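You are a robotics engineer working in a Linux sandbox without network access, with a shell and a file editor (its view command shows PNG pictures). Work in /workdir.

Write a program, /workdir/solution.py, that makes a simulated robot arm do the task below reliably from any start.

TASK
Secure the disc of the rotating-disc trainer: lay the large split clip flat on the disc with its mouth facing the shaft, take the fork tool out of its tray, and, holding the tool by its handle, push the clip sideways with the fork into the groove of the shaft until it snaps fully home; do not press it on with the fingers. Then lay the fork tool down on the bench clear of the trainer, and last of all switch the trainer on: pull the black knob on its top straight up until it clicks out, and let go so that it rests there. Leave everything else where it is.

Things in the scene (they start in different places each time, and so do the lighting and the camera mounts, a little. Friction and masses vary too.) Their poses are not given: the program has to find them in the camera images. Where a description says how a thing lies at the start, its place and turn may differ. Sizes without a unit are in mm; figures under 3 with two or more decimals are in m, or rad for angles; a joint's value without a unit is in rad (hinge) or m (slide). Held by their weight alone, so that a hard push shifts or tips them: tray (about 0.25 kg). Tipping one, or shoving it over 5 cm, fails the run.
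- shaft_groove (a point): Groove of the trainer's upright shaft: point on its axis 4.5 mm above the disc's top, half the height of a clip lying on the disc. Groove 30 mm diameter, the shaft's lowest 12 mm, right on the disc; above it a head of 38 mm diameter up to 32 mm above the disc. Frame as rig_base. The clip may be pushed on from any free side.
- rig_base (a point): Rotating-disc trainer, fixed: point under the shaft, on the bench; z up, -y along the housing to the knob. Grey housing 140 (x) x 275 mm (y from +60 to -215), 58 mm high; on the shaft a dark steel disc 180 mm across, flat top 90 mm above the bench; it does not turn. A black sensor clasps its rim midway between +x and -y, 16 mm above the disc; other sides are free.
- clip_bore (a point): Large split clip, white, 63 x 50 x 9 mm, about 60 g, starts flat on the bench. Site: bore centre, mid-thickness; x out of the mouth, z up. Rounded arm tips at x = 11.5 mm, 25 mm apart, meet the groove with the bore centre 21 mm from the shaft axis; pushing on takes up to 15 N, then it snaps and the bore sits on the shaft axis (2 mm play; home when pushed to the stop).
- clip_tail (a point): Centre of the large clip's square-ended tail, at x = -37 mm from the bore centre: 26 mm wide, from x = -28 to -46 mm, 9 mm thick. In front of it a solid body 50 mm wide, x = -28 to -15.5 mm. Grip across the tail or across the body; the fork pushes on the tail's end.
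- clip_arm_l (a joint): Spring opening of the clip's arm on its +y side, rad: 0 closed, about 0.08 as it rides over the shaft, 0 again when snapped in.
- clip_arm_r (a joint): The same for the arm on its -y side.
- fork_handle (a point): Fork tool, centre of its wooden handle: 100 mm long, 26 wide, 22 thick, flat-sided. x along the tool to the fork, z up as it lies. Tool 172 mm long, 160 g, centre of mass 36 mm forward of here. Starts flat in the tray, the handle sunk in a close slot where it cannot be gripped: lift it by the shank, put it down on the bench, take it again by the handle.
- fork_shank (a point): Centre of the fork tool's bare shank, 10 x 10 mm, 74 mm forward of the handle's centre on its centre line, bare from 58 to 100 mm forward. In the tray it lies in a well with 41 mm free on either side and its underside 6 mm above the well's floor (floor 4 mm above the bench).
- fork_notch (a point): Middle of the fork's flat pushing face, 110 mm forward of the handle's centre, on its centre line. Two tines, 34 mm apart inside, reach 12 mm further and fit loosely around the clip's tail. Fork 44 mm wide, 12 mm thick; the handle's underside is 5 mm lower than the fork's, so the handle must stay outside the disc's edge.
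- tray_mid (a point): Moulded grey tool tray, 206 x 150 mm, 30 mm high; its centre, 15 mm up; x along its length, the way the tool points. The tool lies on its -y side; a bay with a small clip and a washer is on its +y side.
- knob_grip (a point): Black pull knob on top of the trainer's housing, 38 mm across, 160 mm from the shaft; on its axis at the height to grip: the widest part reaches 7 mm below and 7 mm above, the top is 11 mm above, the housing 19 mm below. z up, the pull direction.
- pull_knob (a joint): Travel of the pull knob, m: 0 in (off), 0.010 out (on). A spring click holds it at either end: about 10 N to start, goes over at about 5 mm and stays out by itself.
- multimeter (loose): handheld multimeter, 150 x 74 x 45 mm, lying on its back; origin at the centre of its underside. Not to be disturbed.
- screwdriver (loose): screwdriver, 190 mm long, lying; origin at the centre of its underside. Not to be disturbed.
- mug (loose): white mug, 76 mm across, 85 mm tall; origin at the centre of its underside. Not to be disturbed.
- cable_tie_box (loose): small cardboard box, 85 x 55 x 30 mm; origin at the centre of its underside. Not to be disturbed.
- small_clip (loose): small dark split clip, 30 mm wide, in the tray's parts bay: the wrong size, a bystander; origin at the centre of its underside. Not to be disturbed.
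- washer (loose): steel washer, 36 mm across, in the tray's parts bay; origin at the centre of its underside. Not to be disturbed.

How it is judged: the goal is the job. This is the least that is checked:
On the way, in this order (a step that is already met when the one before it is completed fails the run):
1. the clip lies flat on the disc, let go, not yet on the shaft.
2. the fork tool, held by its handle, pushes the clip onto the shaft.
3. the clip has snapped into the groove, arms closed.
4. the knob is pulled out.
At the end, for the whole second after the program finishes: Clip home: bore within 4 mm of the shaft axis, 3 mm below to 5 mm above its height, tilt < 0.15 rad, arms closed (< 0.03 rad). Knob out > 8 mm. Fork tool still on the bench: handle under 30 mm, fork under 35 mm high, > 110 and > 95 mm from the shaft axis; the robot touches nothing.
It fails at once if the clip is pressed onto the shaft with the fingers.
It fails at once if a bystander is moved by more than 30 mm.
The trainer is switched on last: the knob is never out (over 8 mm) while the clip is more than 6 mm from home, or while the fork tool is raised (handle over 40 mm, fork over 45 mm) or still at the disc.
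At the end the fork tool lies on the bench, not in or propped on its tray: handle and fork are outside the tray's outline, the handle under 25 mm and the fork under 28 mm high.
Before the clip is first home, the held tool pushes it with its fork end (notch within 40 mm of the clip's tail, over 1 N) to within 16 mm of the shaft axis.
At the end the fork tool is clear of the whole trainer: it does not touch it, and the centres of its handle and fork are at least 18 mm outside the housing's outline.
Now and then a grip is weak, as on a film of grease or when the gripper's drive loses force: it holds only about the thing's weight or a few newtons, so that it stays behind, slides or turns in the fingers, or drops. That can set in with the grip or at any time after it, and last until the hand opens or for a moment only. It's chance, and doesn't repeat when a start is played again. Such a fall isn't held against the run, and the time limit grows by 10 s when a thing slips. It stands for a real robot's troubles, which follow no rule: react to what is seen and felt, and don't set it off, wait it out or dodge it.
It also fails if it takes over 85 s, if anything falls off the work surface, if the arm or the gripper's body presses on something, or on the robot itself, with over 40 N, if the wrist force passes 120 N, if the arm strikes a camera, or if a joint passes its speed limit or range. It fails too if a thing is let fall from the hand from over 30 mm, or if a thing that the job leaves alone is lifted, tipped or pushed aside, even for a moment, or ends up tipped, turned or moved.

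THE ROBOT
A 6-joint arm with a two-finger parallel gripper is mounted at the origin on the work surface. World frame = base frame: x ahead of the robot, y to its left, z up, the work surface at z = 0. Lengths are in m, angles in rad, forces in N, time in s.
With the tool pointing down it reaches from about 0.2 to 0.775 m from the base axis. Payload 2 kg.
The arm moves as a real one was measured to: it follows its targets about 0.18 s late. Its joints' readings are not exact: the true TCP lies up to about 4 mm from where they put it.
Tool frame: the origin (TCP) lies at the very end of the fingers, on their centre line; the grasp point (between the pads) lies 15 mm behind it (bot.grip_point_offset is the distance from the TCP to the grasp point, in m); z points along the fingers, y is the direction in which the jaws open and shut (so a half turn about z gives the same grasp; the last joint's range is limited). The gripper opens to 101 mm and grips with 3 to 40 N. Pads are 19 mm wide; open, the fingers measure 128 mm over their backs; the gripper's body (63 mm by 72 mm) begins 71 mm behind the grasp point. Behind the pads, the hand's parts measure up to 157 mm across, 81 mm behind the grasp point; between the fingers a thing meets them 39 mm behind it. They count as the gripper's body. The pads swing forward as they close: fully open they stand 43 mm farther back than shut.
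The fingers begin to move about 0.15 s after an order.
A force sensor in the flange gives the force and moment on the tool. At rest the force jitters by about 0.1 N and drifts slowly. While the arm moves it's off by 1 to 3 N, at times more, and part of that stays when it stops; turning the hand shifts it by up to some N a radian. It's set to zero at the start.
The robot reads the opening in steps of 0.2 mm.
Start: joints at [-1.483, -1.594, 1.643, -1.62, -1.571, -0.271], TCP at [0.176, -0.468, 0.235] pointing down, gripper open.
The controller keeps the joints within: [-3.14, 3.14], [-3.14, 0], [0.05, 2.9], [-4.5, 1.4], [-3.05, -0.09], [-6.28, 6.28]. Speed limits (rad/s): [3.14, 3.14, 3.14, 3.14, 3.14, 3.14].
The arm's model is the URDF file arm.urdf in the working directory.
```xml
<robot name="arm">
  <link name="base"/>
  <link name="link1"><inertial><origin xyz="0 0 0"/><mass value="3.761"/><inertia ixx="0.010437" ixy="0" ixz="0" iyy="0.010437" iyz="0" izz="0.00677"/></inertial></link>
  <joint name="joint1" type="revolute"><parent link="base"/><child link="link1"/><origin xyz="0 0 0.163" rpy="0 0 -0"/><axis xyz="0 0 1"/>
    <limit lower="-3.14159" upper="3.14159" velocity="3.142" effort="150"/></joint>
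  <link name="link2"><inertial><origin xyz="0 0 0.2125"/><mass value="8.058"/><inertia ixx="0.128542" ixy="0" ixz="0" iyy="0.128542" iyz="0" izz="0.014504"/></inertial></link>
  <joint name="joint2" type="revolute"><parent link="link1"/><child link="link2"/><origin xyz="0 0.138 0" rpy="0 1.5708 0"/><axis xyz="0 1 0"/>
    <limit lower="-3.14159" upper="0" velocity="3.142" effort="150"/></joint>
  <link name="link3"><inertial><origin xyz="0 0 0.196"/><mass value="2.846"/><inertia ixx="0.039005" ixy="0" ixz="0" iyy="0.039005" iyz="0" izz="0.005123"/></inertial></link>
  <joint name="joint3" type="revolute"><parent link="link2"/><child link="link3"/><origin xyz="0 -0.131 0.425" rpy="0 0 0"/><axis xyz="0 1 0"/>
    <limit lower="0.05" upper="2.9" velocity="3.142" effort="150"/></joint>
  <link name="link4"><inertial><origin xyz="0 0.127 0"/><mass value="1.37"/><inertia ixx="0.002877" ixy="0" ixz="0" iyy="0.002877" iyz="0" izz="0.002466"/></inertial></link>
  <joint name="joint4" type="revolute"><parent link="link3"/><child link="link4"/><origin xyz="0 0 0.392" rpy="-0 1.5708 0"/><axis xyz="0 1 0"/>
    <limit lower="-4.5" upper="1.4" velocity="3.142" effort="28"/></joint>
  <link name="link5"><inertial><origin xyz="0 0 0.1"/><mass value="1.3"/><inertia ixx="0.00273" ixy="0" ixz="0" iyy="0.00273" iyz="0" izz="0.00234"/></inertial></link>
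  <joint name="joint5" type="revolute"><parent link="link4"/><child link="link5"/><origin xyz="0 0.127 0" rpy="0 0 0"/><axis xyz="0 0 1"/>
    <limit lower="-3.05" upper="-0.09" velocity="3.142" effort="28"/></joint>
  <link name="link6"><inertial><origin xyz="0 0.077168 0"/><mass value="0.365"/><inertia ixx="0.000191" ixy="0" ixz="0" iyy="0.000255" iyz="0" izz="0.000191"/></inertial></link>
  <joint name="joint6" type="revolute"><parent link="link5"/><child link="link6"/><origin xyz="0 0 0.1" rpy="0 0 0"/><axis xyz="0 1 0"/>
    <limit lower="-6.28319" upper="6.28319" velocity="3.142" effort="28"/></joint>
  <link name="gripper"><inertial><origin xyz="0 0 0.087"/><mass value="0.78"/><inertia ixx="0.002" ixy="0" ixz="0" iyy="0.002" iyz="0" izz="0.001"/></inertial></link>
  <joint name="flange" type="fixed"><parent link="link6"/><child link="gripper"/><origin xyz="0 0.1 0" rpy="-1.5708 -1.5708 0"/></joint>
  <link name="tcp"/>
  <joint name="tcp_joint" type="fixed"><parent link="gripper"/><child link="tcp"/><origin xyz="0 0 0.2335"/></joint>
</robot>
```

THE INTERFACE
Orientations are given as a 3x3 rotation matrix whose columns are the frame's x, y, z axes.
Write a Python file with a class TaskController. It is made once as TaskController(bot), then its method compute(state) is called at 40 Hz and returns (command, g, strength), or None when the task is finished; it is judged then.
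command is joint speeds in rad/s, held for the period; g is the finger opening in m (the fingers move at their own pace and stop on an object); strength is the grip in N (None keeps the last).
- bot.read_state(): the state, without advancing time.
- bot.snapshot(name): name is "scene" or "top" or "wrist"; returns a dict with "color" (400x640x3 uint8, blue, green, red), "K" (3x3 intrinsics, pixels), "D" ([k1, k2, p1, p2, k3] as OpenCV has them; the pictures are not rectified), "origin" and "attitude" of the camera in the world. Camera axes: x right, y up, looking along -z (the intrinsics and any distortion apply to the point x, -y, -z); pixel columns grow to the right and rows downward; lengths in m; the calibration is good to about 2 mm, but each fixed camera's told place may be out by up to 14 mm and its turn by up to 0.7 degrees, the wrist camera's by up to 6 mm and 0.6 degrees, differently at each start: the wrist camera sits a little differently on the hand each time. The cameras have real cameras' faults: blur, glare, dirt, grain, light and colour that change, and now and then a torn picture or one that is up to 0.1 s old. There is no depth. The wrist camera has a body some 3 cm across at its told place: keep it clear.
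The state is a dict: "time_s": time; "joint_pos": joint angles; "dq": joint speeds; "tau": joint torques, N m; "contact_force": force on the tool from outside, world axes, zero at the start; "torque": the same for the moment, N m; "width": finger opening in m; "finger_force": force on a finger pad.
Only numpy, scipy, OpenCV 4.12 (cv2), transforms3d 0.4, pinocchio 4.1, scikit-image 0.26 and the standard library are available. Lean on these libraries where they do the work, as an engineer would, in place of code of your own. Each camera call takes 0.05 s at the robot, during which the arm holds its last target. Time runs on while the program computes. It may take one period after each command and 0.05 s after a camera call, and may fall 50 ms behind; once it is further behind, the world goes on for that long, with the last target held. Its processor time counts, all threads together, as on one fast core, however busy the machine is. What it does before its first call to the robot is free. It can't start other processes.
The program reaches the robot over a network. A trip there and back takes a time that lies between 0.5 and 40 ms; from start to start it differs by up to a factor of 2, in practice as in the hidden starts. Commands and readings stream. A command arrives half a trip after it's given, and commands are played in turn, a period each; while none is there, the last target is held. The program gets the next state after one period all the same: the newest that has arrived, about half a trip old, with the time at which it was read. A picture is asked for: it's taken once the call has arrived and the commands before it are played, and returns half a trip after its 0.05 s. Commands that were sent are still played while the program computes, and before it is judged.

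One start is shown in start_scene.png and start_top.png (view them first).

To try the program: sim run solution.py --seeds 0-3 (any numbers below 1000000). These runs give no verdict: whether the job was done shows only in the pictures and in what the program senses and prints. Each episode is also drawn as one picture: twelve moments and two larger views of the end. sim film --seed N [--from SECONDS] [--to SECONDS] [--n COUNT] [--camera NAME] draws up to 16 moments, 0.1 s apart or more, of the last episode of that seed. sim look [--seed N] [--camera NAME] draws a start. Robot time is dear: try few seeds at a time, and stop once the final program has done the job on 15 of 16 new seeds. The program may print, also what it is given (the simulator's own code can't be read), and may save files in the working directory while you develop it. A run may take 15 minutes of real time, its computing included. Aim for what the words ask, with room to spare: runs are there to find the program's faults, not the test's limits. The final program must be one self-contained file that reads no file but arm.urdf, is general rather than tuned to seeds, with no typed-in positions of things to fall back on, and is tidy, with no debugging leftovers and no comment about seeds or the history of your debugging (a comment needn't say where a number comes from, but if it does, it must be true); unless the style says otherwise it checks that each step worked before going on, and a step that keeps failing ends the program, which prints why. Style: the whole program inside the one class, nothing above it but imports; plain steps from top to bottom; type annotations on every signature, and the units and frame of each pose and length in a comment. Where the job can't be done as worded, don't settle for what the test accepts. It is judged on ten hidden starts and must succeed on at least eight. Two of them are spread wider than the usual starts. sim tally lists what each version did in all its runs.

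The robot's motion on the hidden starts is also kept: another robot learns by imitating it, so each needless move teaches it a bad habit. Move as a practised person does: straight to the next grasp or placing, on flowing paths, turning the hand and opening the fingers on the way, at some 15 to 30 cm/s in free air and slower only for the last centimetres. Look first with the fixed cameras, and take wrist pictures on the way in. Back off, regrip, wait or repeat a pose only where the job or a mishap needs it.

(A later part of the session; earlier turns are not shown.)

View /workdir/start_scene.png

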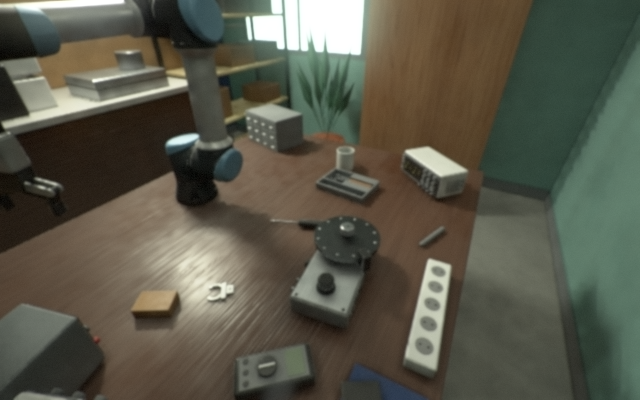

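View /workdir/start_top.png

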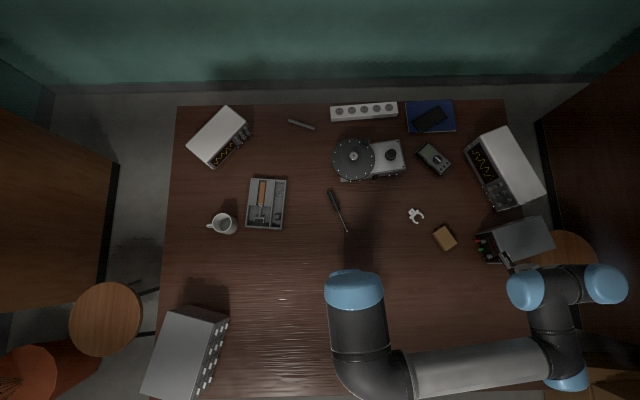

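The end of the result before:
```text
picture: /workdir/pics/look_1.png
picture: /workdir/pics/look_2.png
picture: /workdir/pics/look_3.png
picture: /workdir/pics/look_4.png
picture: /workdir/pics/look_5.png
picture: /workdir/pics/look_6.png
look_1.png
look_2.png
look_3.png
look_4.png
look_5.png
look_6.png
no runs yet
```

```bash
cd /workdir; python -c "
import cv2,numpy as np
I=[cv2.imread(f'pics/look_{i}.png') for i in range(1,7)]
print([i.shape for i in I])
cv2.imwrite('m.png',np.vstack([np.hstack(I[i:i+2]) for i in (0,2,4)]))"
```

View /workdir/m.png

```text
[(400, 640, 3), (400, 640, 3), (400, 640, 3), (400, 640, 3), (400, 640, 3), (400, 640, 3)]
```

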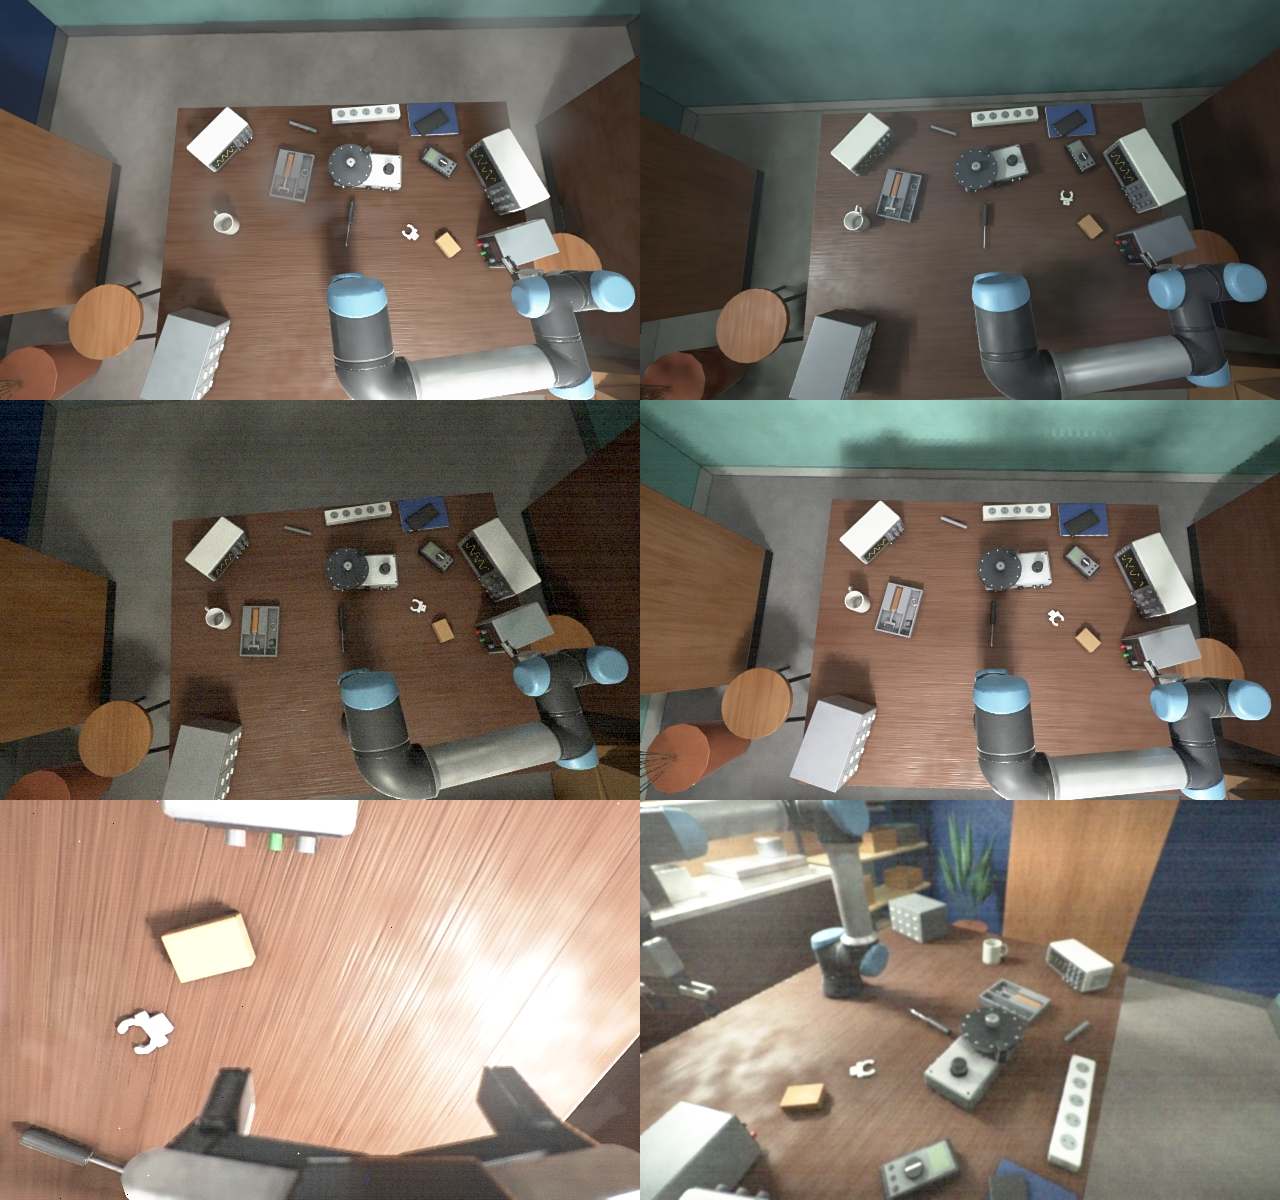

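```bash
cd /workdir; mkdir -p d; cat > probe.py <<'E'
import numpy as np, pickle, os, time, glob
class TaskController:
    def __init__(s,bot):
        s.bot=bot
    def compute(s,st):
        out={n:s.bot.snapshot(n) for n in ('top','scene','wrist')}
        out['st']=st
        k=len(glob.glob('d/p_*.pkl'))
        pickle.dump(out,open(f'd/p_{k}.pkl','wb'))
        if k==0:
            print(st, s.bot.grip_point_offset, dir(s.bot))
        for n in ('top','scene','wrist'):
            if k<2: print(n,{a:np.round(b,4).tolist() for a,b in out[n].items() if a!='color'})
        return None
E
time sim run probe.py --seeds 0-1; ls d pics
```

```text
seed 0: ran (1.55 s)
  peaks (forces smoothed over 0.04 s; joint_speed as a share of its limit): {'wrist_N': 0.02, 'joint_speed': 0.0}
  printed:
    {'time_s': 0.0, 'joint_pos': array([-1.483308, -1.593912,  1.643424, -1.6203  , -1.5708  , -0.271332]), 'dq': array([ 6.54399973e-04, -6.41141343e-04, -2.14049366e-03, -5.35446854e-04,
           -1.63597023e-03, -4.60503373e-05]), 'tau': array([ 1.49278756e-02, -2.12982067e+01, -2.25107823e+01, -2.41438393e+00,
            4.41303094e-04,  7.40906385e-03]), 'contact_force': array([0., 0., 0.]), 'torque': array([-5.00106040e-05, -7.03665176e-04,  4.25654383e-04]), 'finger_force': 0.0, 'width': 0.10088} 0.015 ['MotionError', '__class__', '__delattr__', '__dict__', '__dir__', '__doc__', '__eq__', '__format__', '__ge__', '__getattribute__', '__getstate__', '__gt__', '__hash__', '__init__', '__init_subclass__', '__le__', '__lt__', '__module__', '__ne__', '__new__', '__reduce__', '__reduce_ex__', '__repr__', '__setattr__', '__sizeof__', '__str__', '__subclasshook__', '__weakref__', 'grip_point_offset', 'read_state', 'snapshot']
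    top {'K': [[290.1, 0.0, 326.8833], [0.0, 290.1, 200.4667], [0.0, 0.0, 1.0]], 'D': [0.0, 0.0, 0.0, 0.0, 0.0], 'origin': [0.25, 0.0837, 1.202], 'attitude': [[-0.0307, 0.9769, -0.2114], [-0.9995, -0.0306, 0.0037], [-0.0029, 0.2114, 0.9774]]}
    scene {'K': [[293.1111, 0.0, 323.3667], [0.0, 293.1111, 195.9222], [0.0, 0.0, 1.0]], 'D': [0.0, 0.0, 0.0, 0.0, 0.0], 'origin': [0.8573, -0.6043, 0.6479], 'attitude': [[0.8773, -0.2769, 0.3921], [0.48, 0.506, -0.7167], [0.0001, 0.8169, 0.5768]]}
    wrist {'K': [[360.05, 0.0, 321.075], [0.0, 359.5917, 202.1417], [0.0, 0.0, 1.0]], 'D': [-0.0553, 0.0627, -0.0009, 0.0009, -0.0205], 'origin': [0.2253, -0.5528, 0.4092], 'attitude': [[-0.9363, 0.3192, 0.1466], [-0.3512, -0.8498, -0.393], [-0.0008, -0.4195, 0.9078]]}
seed 1: ran (1.56 s)
  peaks (forces smoothed over 0.04 s; joint_speed as a share of its limit): {'wrist_N': 0.02, 'joint_speed': 0.0}
  printed:
    top {'K': [[290.1, 0.0, 326.8833], [0.0, 290.1, 200.4667], [0.0, 0.0, 1.0]], 'D': [0.0, 0.0, 0.0, 0.0, 0.0], 'origin': [0.2226, 0.0973, 1.2167], 'attitude': [[-0.0393, 0.9747, -0.2198], [-0.9991, -0.0416, -0.0059], [-0.0149, 0.2194, 0.9755]]}
    scene {'K': [[293.1111, 0.0, 323.3667], [0.0, 293.1111, 195.9222], [0.0, 0.0, 1.0]], 'D': [0.0, 0.0, 0.0, 0.0, 0.0], 'origin': [0.8636, -0.6233, 0.6018], 'attitude': [[0.8796, -0.2656, 0.3946], [0.4756, 0.473, -0.7417], [0.0103, 0.8401, 0.5424]]}
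    wrist {'K': [[360.05, 0.0, 321.075], [0.0, 359.5917, 202.1417], [0.0, 0.0, 1.0]], 'D': [-0.0553, 0.0627, -0.0009, 0.0009, -0.0205], 'origin': [0.2253, -0.5528, 0.4092], 'attitude': [[-0.9363, 0.3192, 0.1466], [-0.3512, -0.8498, -0.393], [-0.0008, -0.4195, 0.9078]]}
2 run
d:
p_0.pkl
p_1.pkl

pics:
look_1.png
look_2.png
look_3.png
look_4.png
look_5.png
look_6.png

real	0m5.383s
user	0m0.048s
sys	0m0.004s
```

```bash
cd /workdir; sim run probe.py --seeds 2-23 | tail -1; cat > u.py <<'E'
import numpy as np, cv2, pickle
def proj(s,P):
    c=(np.asarray(P,float).reshape(-1,3)-s['origin'])@np.asarray(s['attitude'])*[1,-1,-1]
    return cv2.projectPoints(c,np.zeros(3),np.zeros(3),np.asarray(s['K']),np.asarray(s['D']))[0].reshape(-1,2)
def ortho(s,x0,x1,y0,y1,z,res):
    xs=np.arange(x1,x0,-res);ys=np.arange(y1,y0,-res)
    X,Y=np.meshgrid(xs,ys,indexing='ij')
    uv=proj(s,np.stack([X,Y,0*X+z],-1)).reshape(X.shape+(2,)).astype(np.float32)
    return cv2.remap(s['color'],uv[...,0],uv[...,1],cv2.INTER_CUBIC)
def tile(I,n):
    I=list(I)
    while len(I)%n: I.append(I[0]*0)
    return np.vstack([np.hstack(I[i:i+n]) for i in range(0,len(I),n)])
E
python -c "
from u import *
P=[pickle.load(open(f'd/p_{k}.pkl','rb')) for k in range(24)]
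cv2.imwrite('m.png',tile([ortho(p['top'],0.1,0.8,-0.6,0.65,0.02,0.0025) for p in P],4))
cv2.imwrite('m2.png',tile([cv2.resize(p['wrist']['color'],None,fx=.75,fy=.75,interpolation=3) for p in P],4))
import pinocchio as pin
m=pin.buildModelFromUrdf('arm.urdf');d=m.createData()
pin.framesForwardKinematics(m,d,P[0]['st']['joint_pos']);T=d.oMf[m.getFrameId('tcp')]
print(T);w=P[0]['wrist'];print(T.inverse()*pin.SE3(np.array(w['attitude']),np.array(w['origin'])))
print([p['st']['joint_pos'].round(4) for p in P[:4]])
"
```

View /workdir/m.png

View /workdir/m2.png

```text
22 run
  R =
    0.351173     -0.93631 -8.46789e-06
    -0.93631    -0.351173  1.40024e-05
-1.60843e-05  3.01131e-06           -1
  p =  0.175574 -0.468142  0.234983

  R =
 6.71078e-05     0.907761     0.419488
           1 -0.000415582  0.000739332
 0.000845468     0.419488    -0.907761
  p = 0.0966967  -0.01684 -0.174216

[array([-1.4833, -1.5939,  1.6434, -1.6203, -1.5708, -0.2713]), array([-1.4833, -1.5939,  1.6434, -1.6203, -1.5708, -0.2713]), array([-1.4833, -1.5939,  1.6434, -1.6203, -1.5708, -0.2713]), array([-1.4833, -1.5939,  1.6434, -1.6203, -1.5708, -0.2713])]
```

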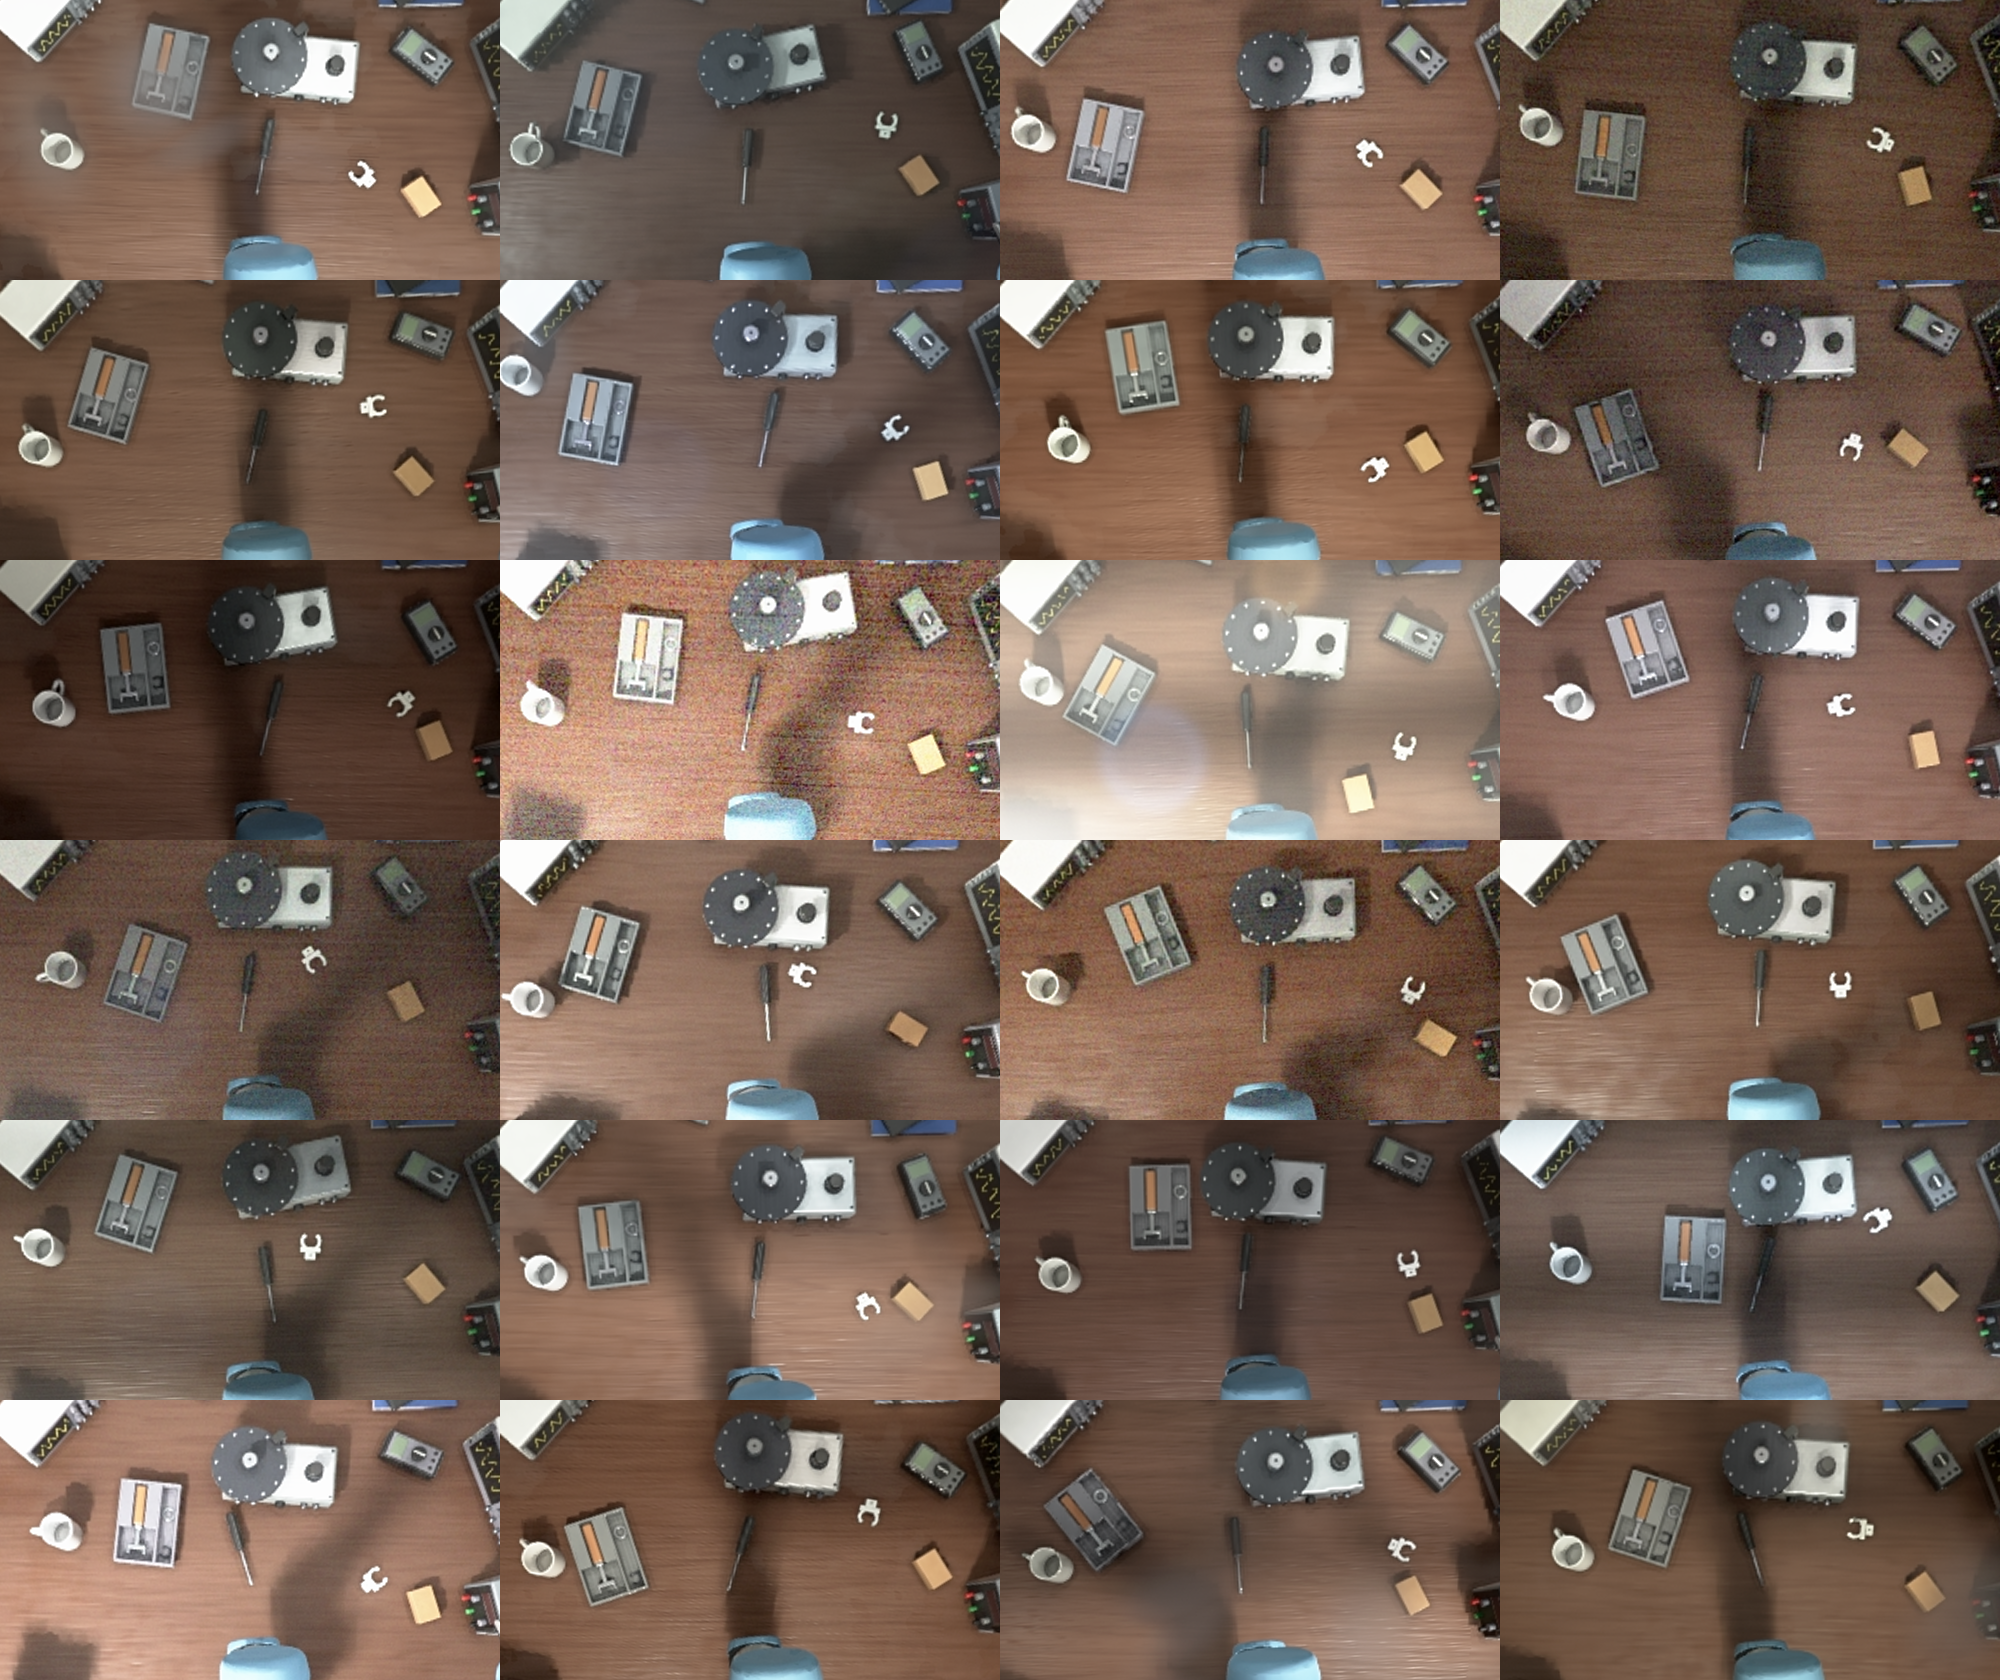

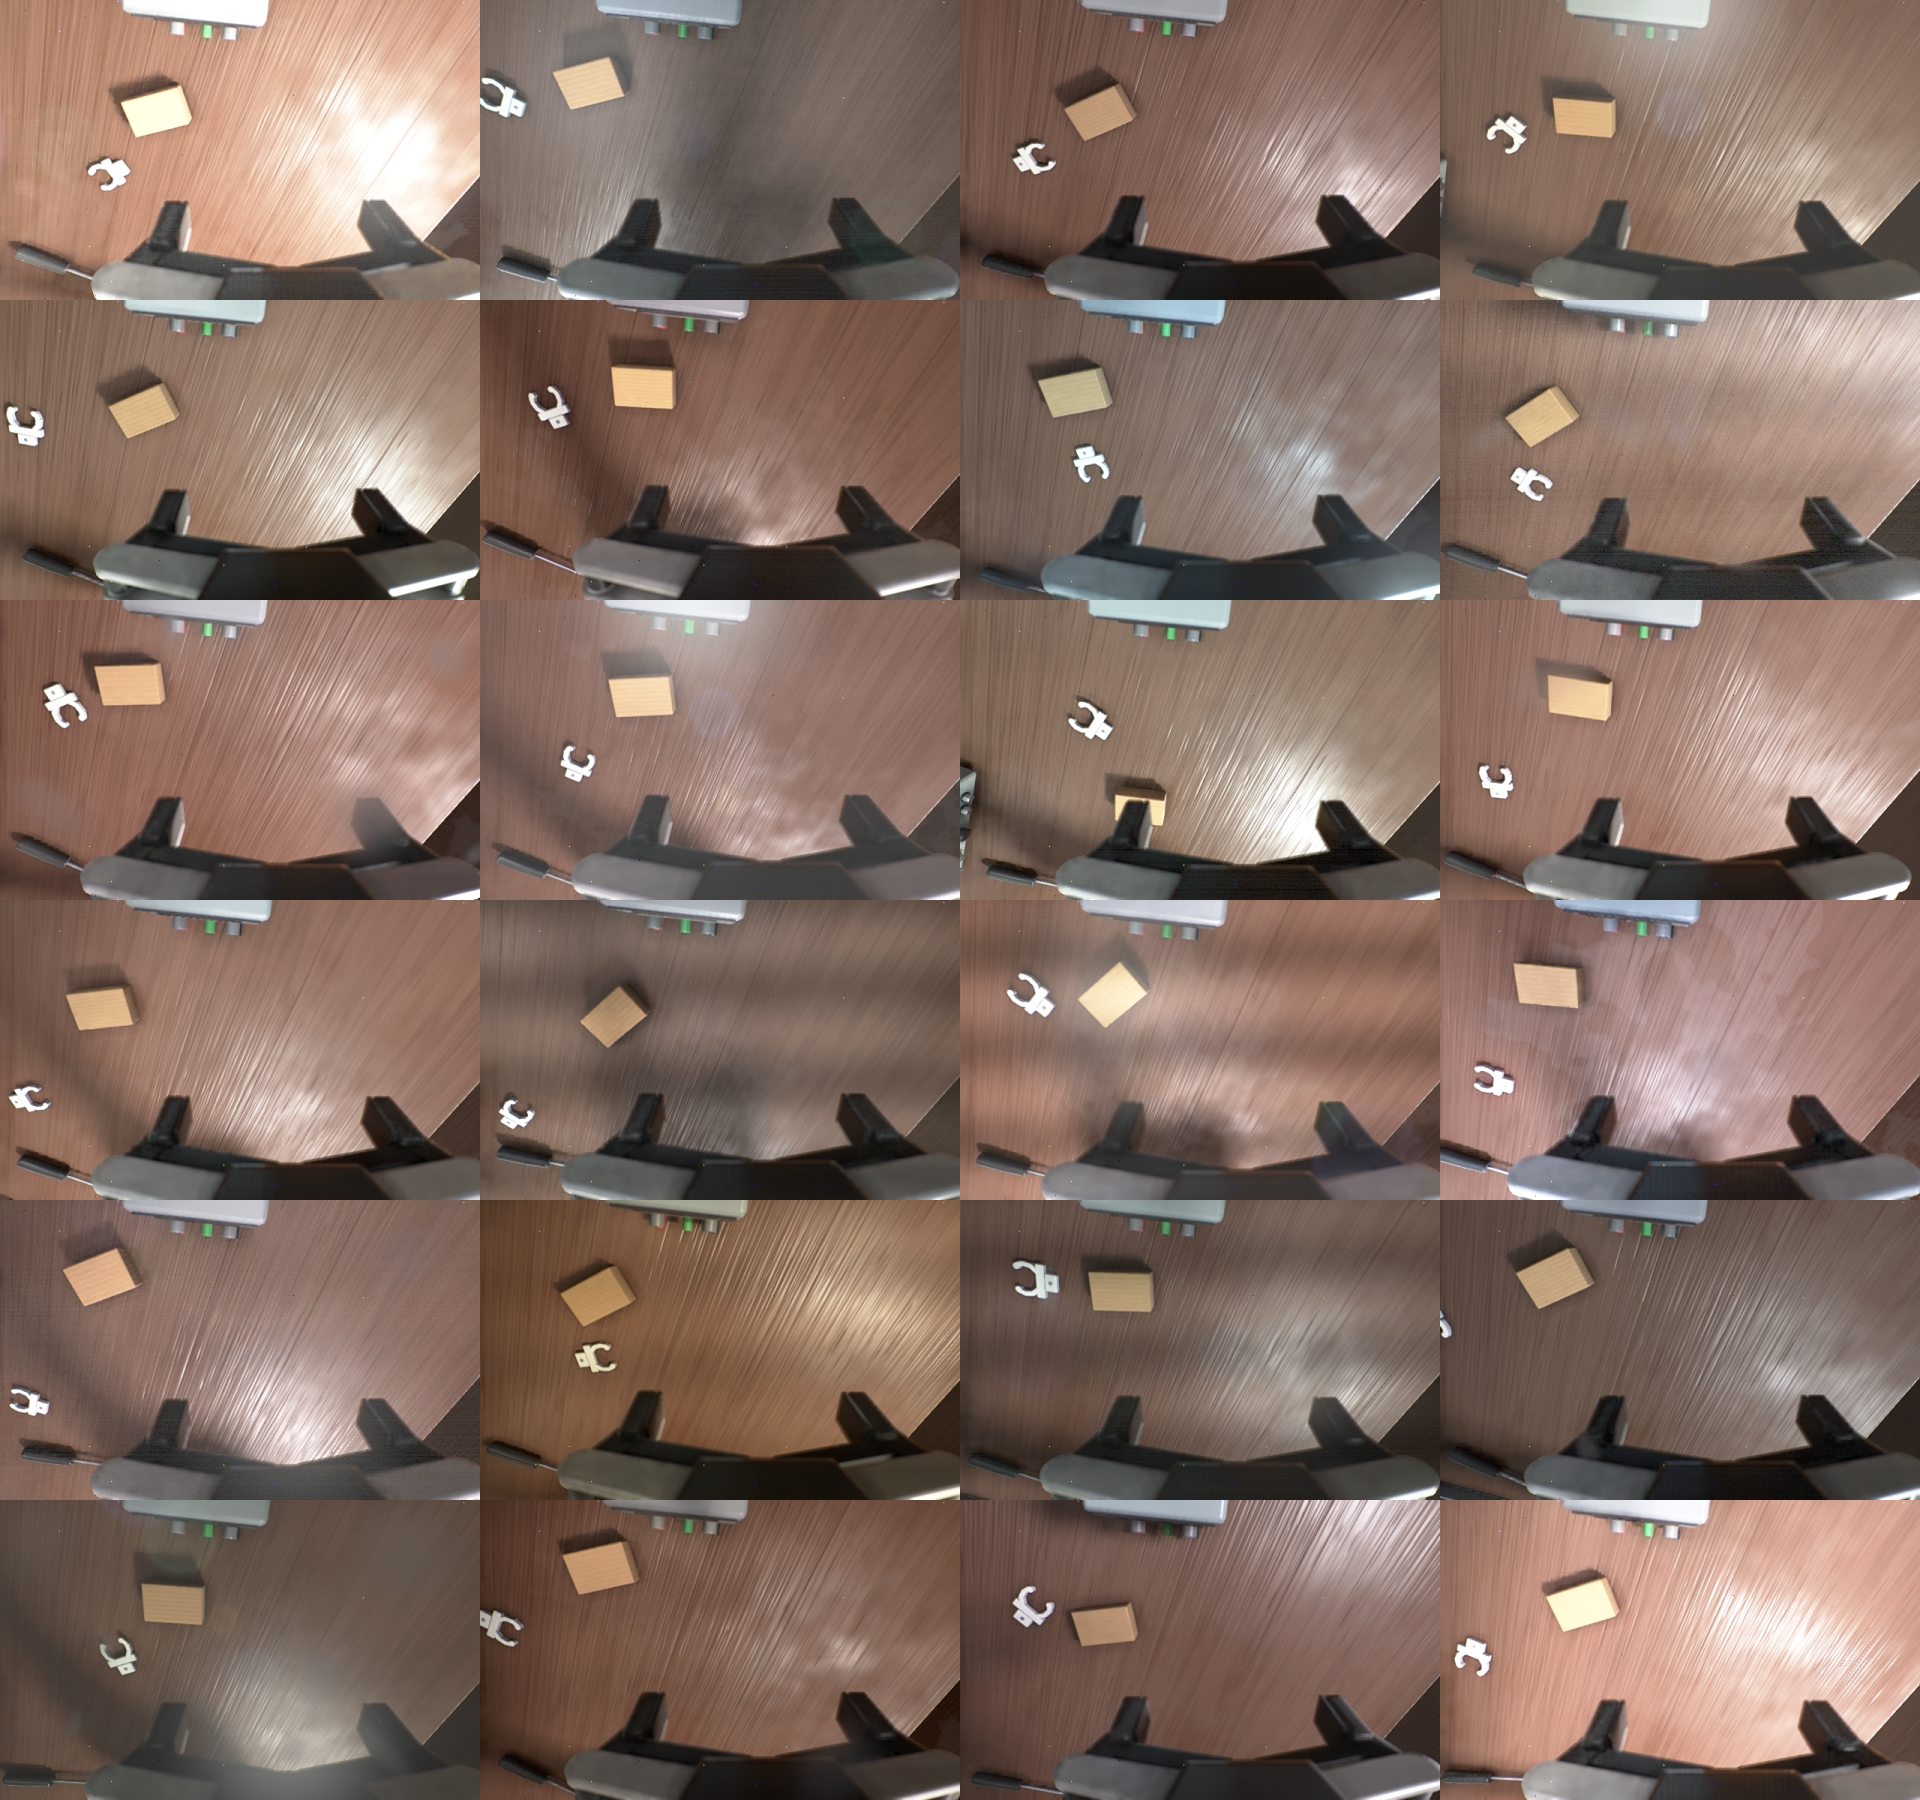

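```bash
cd /workdir; cat > survey.py <<'E'
import numpy as np, pickle, pinocchio as pin, glob
class TaskController:
    def __init__(s,bot):
        s.bot=bot; s.m=pin.buildModelFromUrdf('arm.urdf'); s.d=s.m.createData(); s.f=s.m.getFrameId('tcp')
        s.g=s.run(); s.w=0.101; s.log=[]; s.pics=[]
    def fk(s,q):
        pin.framesForwardKinematics(s.m,s.d,q); return s.d.oMf[s.f].copy()
    def step(s,p):
        c,n=np.cos(p[3]),np.sin(p[3]); R=np.array([[c,n,0],[n,-c,0],[0,0,-1.]])
        q=s.q.copy()
        for _ in range(3):
            T=s.fk(q); J=pin.computeFrameJacobian(s.m,s.d,q,s.f,pin.LOCAL_WORLD_ALIGNED)
            q+=np.linalg.solve(J,np.r_[p[:3]-T.translation,pin.log3(R@T.rotation.T)])
        v=(q-s.q)*40; s.q=q; s.p=np.array(p)
        s.log.append((s.st,s.p.copy(),s.fk(s.st['joint_pos']).translation.copy(),s.w))
        yield v,s.w,20
    def go(s,p,v=.25):
        a=s.p.copy(); p=np.array(p); T=max(np.linalg.norm(p[:3]-a[:3])/v*1.5,abs(p[3]-a[3])*.9,.4); n=int(T*40)
        for i in range(1,n+1):
            u=i/n; yield from s.step(a+(p-a)*u**3*(10-15*u+6*u*u))
    def wait(s,t):
        for i in range(int(t*40)): yield from s.step(s.p)
    def pic(s,tag,w=.4):
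        yield from s.wait(w); s.pics.append((tag,s.bot.snapshot('wrist'),s.st,s.bot.read_state()))
    def touch(s,v):
        yield from s.wait(.4); f0=s.st['contact_force'][2]
        while s.st['contact_force'][2]-f0<3 and s.p[2]>-.05: yield from s.step(s.p-[0,0,v/40,0])
        z=s.fk(s.st['joint_pos']).translation[2]; zt=s.p[2]; pk=0
        for i in range(16):
            p=s.p.copy(); p[2]=min(p[2]+.002,z+.002); yield from s.step(p); pk=max(pk,s.st['contact_force'][2]-f0)
        print('touch w',s.st['width'],'z',round(z,4),'target',round(zt,4),'peak',round(pk,1),'t',s.st['time_s'])
    def run(s):
        s.q=s.st['joint_pos'].copy(); T=s.fk(s.q); s.p=np.r_[T.translation,np.arctan2(T.rotation[1,0],T.rotation[0,0])]
        H=-np.pi/2
        yield from s.go([.42,-.19,.10,H]); yield from s.pic('clip')
        yield from s.go([.42,-.19,.02,H]); yield from s.pic('clip')
        yield from s.go([.3,-.19,.03,H])
        for w,z in((.101,-.03),(.07,-.005),(.05,.002),(.026,.006),(0,.008)):
            yield from s.go([.3,-.19,max(z,s.p[2]+.03) if w<.1 else 0,H]); s.w=w; yield from s.go([.3,-.19,z+.002,H],.06); yield from s.touch(.012); yield from s.pic('fing',0)
        s.w=.064
        yield from s.go([.4,-.1,.2,H])
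        yield from s.go([.6,.05,.2,H]); yield from s.pic('rig')
        yield from s.go([.6,.05,.14,H]); yield from s.pic('rig')
        yield from s.go([.6,-.14,.14,H]); yield from s.pic('rig')
        yield from s.go([.6,-.1,.2,H]); yield from s.pic('rig',0)
        yield from s.go([.54,-.03,.2,0]); yield from s.pic('rig')
        yield from s.go([.5,.4,.14,2*H]); yield from s.pic('tray')
        yield from s.go([.5,.4,.06,2*H]); yield from s.pic('tray')
        yield from s.go([.42,.4,.06,2*H]); yield from s.pic('tray')
        pickle.dump((s.log,s.pics),open('d/survey.pkl','wb'))
    def compute(s,st):
        s.st=st; return next(s.g,None)
E
sim run survey.py --seeds 2; python -c "
from u import *
L,P=pickle.load(open('d/survey.pkl','rb'))
cv2.imwrite('m.png',tile([p[1]['color'] for p in P],3))
for s,p,t,w in L[:110:3]: print(round(s['time_s'],3),p.round(4),t.round(4),s['contact_force'].round(1))
"
```

View /workdir/m.png

```text
seed 2: ran (34.18 s)
  peaks (forces smoothed over 0.04 s; joint_speed as a share of its limit): {'wrist_N': 73.98, 'joint_speed': 0.82}
  printed:
    touch w 0.10088 z -0.0436 target -0.046 peak 79.5 t 7.8833
    touch w 0.07009599999999999 z -0.0159 target -0.0183 peak 56.6 t 10.8333
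    touch w 0.04992 z -0.0083 target -0.0107 peak 63.0 t 13.7333
    touch w 0.026 z -0.0028 target -0.0052 peak 59.2 t 16.5083
    touch w -0.0 z -0.0005 target -0.0029 peak 61.9 t 19.3417
seed 2 drawn, picture: /workdir/pics/film_25_2.png
1 run
0.0 [ 0.1756 -0.4681  0.235  -1.212 ] [ 0.1756 -0.4681  0.235 ] [0. 0. 0.]
0.067 [ 0.1758 -0.4679  0.2349 -1.2122] [ 0.1756 -0.4682  0.235 ] [-0.2  0.3  0.2]
0.142 [ 0.1765 -0.4671  0.2345 -1.2133] [ 0.1756 -0.4681  0.235 ] [-0.  0.  0.]
0.217 [ 0.1781 -0.4653  0.2336 -1.2156] [ 0.1757 -0.468   0.2349] [-0.  -0.   0.2]
0.292 [ 0.1808 -0.4622  0.2321 -1.2196] [ 0.1761 -0.4675  0.2347] [-0.2  0.2 -0.1]
0.367 [ 0.1848 -0.4577  0.2299 -1.2255] [ 0.1771 -0.4664  0.2341] [-0.5 -0.9 -0.1]
0.442 [ 0.1901 -0.4516  0.2269 -1.2334] [ 0.179  -0.4642  0.233 ] [ 0.  -0.9 -0.4]
0.517 [ 0.197  -0.4438  0.2232 -1.2433] [ 0.182  -0.4609  0.2314] [-0.7 -1.7 -0.5]
0.592 [ 0.2052 -0.4345  0.2186 -1.2554] [ 0.1862 -0.4561  0.2291] [ 0.3 -0.4  0.8]
0.667 [ 0.2148 -0.4236  0.2133 -1.2695] [ 0.1918 -0.4499  0.2261] [ 0.   0.4 -0.3]
0.742 [ 0.2256 -0.4112  0.2074 -1.2854] [ 0.1988 -0.442   0.2222] [-0.5 -1.1 -0.3]
0.817 [ 0.2376 -0.3976  0.2007 -1.303 ] [ 0.2072 -0.4326  0.2177] [ 0.2 -1.   1.7]
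0.892 [ 0.2505 -0.3829  0.1936 -1.3219] [ 0.2169 -0.4218  0.2124] [ 0.9 -1.9  1.2]
0.967 [ 0.2642 -0.3673  0.1861 -1.342 ] [ 0.2278 -0.4095  0.2064] [-0.9 -1.1  2.4]
1.042 [ 0.2784 -0.3512  0.1782 -1.3629] [ 0.2399 -0.396   0.1998] [-0.9 -1.4  0.9]
1.117 [ 0.2929 -0.3346  0.1702 -1.3842] [ 0.2528 -0.3815  0.1927] [ 0.5 -1.2  0.9]
1.192 [ 0.3075 -0.318   0.1621 -1.4057] [ 0.2664 -0.3661  0.1853] [-1.6 -2.3  1.4]
1.267 [ 0.322  -0.3015  0.1541 -1.4269] [ 0.2806 -0.3502  0.1775] [-2.3 -1.6 -0.4]
1.342 [ 0.336  -0.2855  0.1464 -1.4476] [ 0.2949 -0.3339  0.1696] [ 0. -2. -2.]
1.417 [ 0.3495 -0.2702  0.1389 -1.4673] [ 0.3094 -0.3176  0.1616] [ 1.1 -2.5 -3.8]
1.492 [ 0.3621 -0.2559  0.132  -1.4858] [ 0.3236 -0.3014  0.1537] [ 1.1 -1.3 -1.2]
1.567 [ 0.3737 -0.2427  0.1256 -1.5029] [ 0.3373 -0.2857  0.1461] [-1.3  0.1  0.2]
1.642 [ 0.3842 -0.2308  0.1198 -1.5182] [ 0.3505 -0.2706  0.1388] [ 1.  -1.2 -0.6]
1.717 [ 0.3933 -0.2204  0.1147 -1.5316] [ 0.3628 -0.2565  0.132 ] [ 0.2 -1.5 -1.9]
1.792 [ 0.4011 -0.2115  0.1105 -1.543 ] [ 0.3741 -0.2434  0.1257] [-0.8 -1.2 -0.7]
1.867 [ 0.4074 -0.2043  0.107  -1.5523] [ 0.3842 -0.2317  0.12  ] [ 0.1 -1.7 -0.4]
1.942 [ 0.4123 -0.1988  0.1043 -1.5595] [ 0.393  -0.2214  0.1151] [-1.9 -0.7 -0.3]
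2.017 [ 0.4158 -0.1947  0.1023 -1.5647] [ 0.4005 -0.2127  0.1109] [-1.2  0.1 -0.3]
2.092 [ 0.4182 -0.1921  0.101  -1.5681] [ 0.4067 -0.2055  0.1074] [-0.3 -1.  -0.5]
2.167 [ 0.4194 -0.1907  0.1003 -1.57  ] [ 0.4114 -0.1999  0.1048] [-0.5 -1.1  0.1]
2.242 [ 0.4199 -0.1901  0.1    -1.5707] [ 0.4149 -0.1958  0.1028] [-1.5  0.1  0.1]
2.317 [ 0.42   -0.19    0.1    -1.5708] [ 0.4173 -0.1931  0.1015] [-0.5 -0.9  0.2]
2.392 [ 0.42   -0.19    0.1    -1.5708] [ 0.4187 -0.1915  0.1007] [-0.2 -1.2 -0. ]
2.467 [ 0.42   -0.19    0.1    -1.5708] [ 0.4194 -0.1907  0.1003] [-0.5 -1.2 -1. ]
2.542 [ 0.42   -0.19    0.1    -1.5708] [ 0.4197 -0.1903  0.1001] [-0.4 -0.9 -1.1]
2.617 [ 0.42   -0.19    0.1    -1.5708] [ 0.4199 -0.1901  0.1001] [-0.5 -0.9 -0.7]
2.692 [ 0.42   -0.19    0.1    -1.5708] [ 0.42   -0.1901  0.1   ] [-0.4 -1.  -0.2]
```

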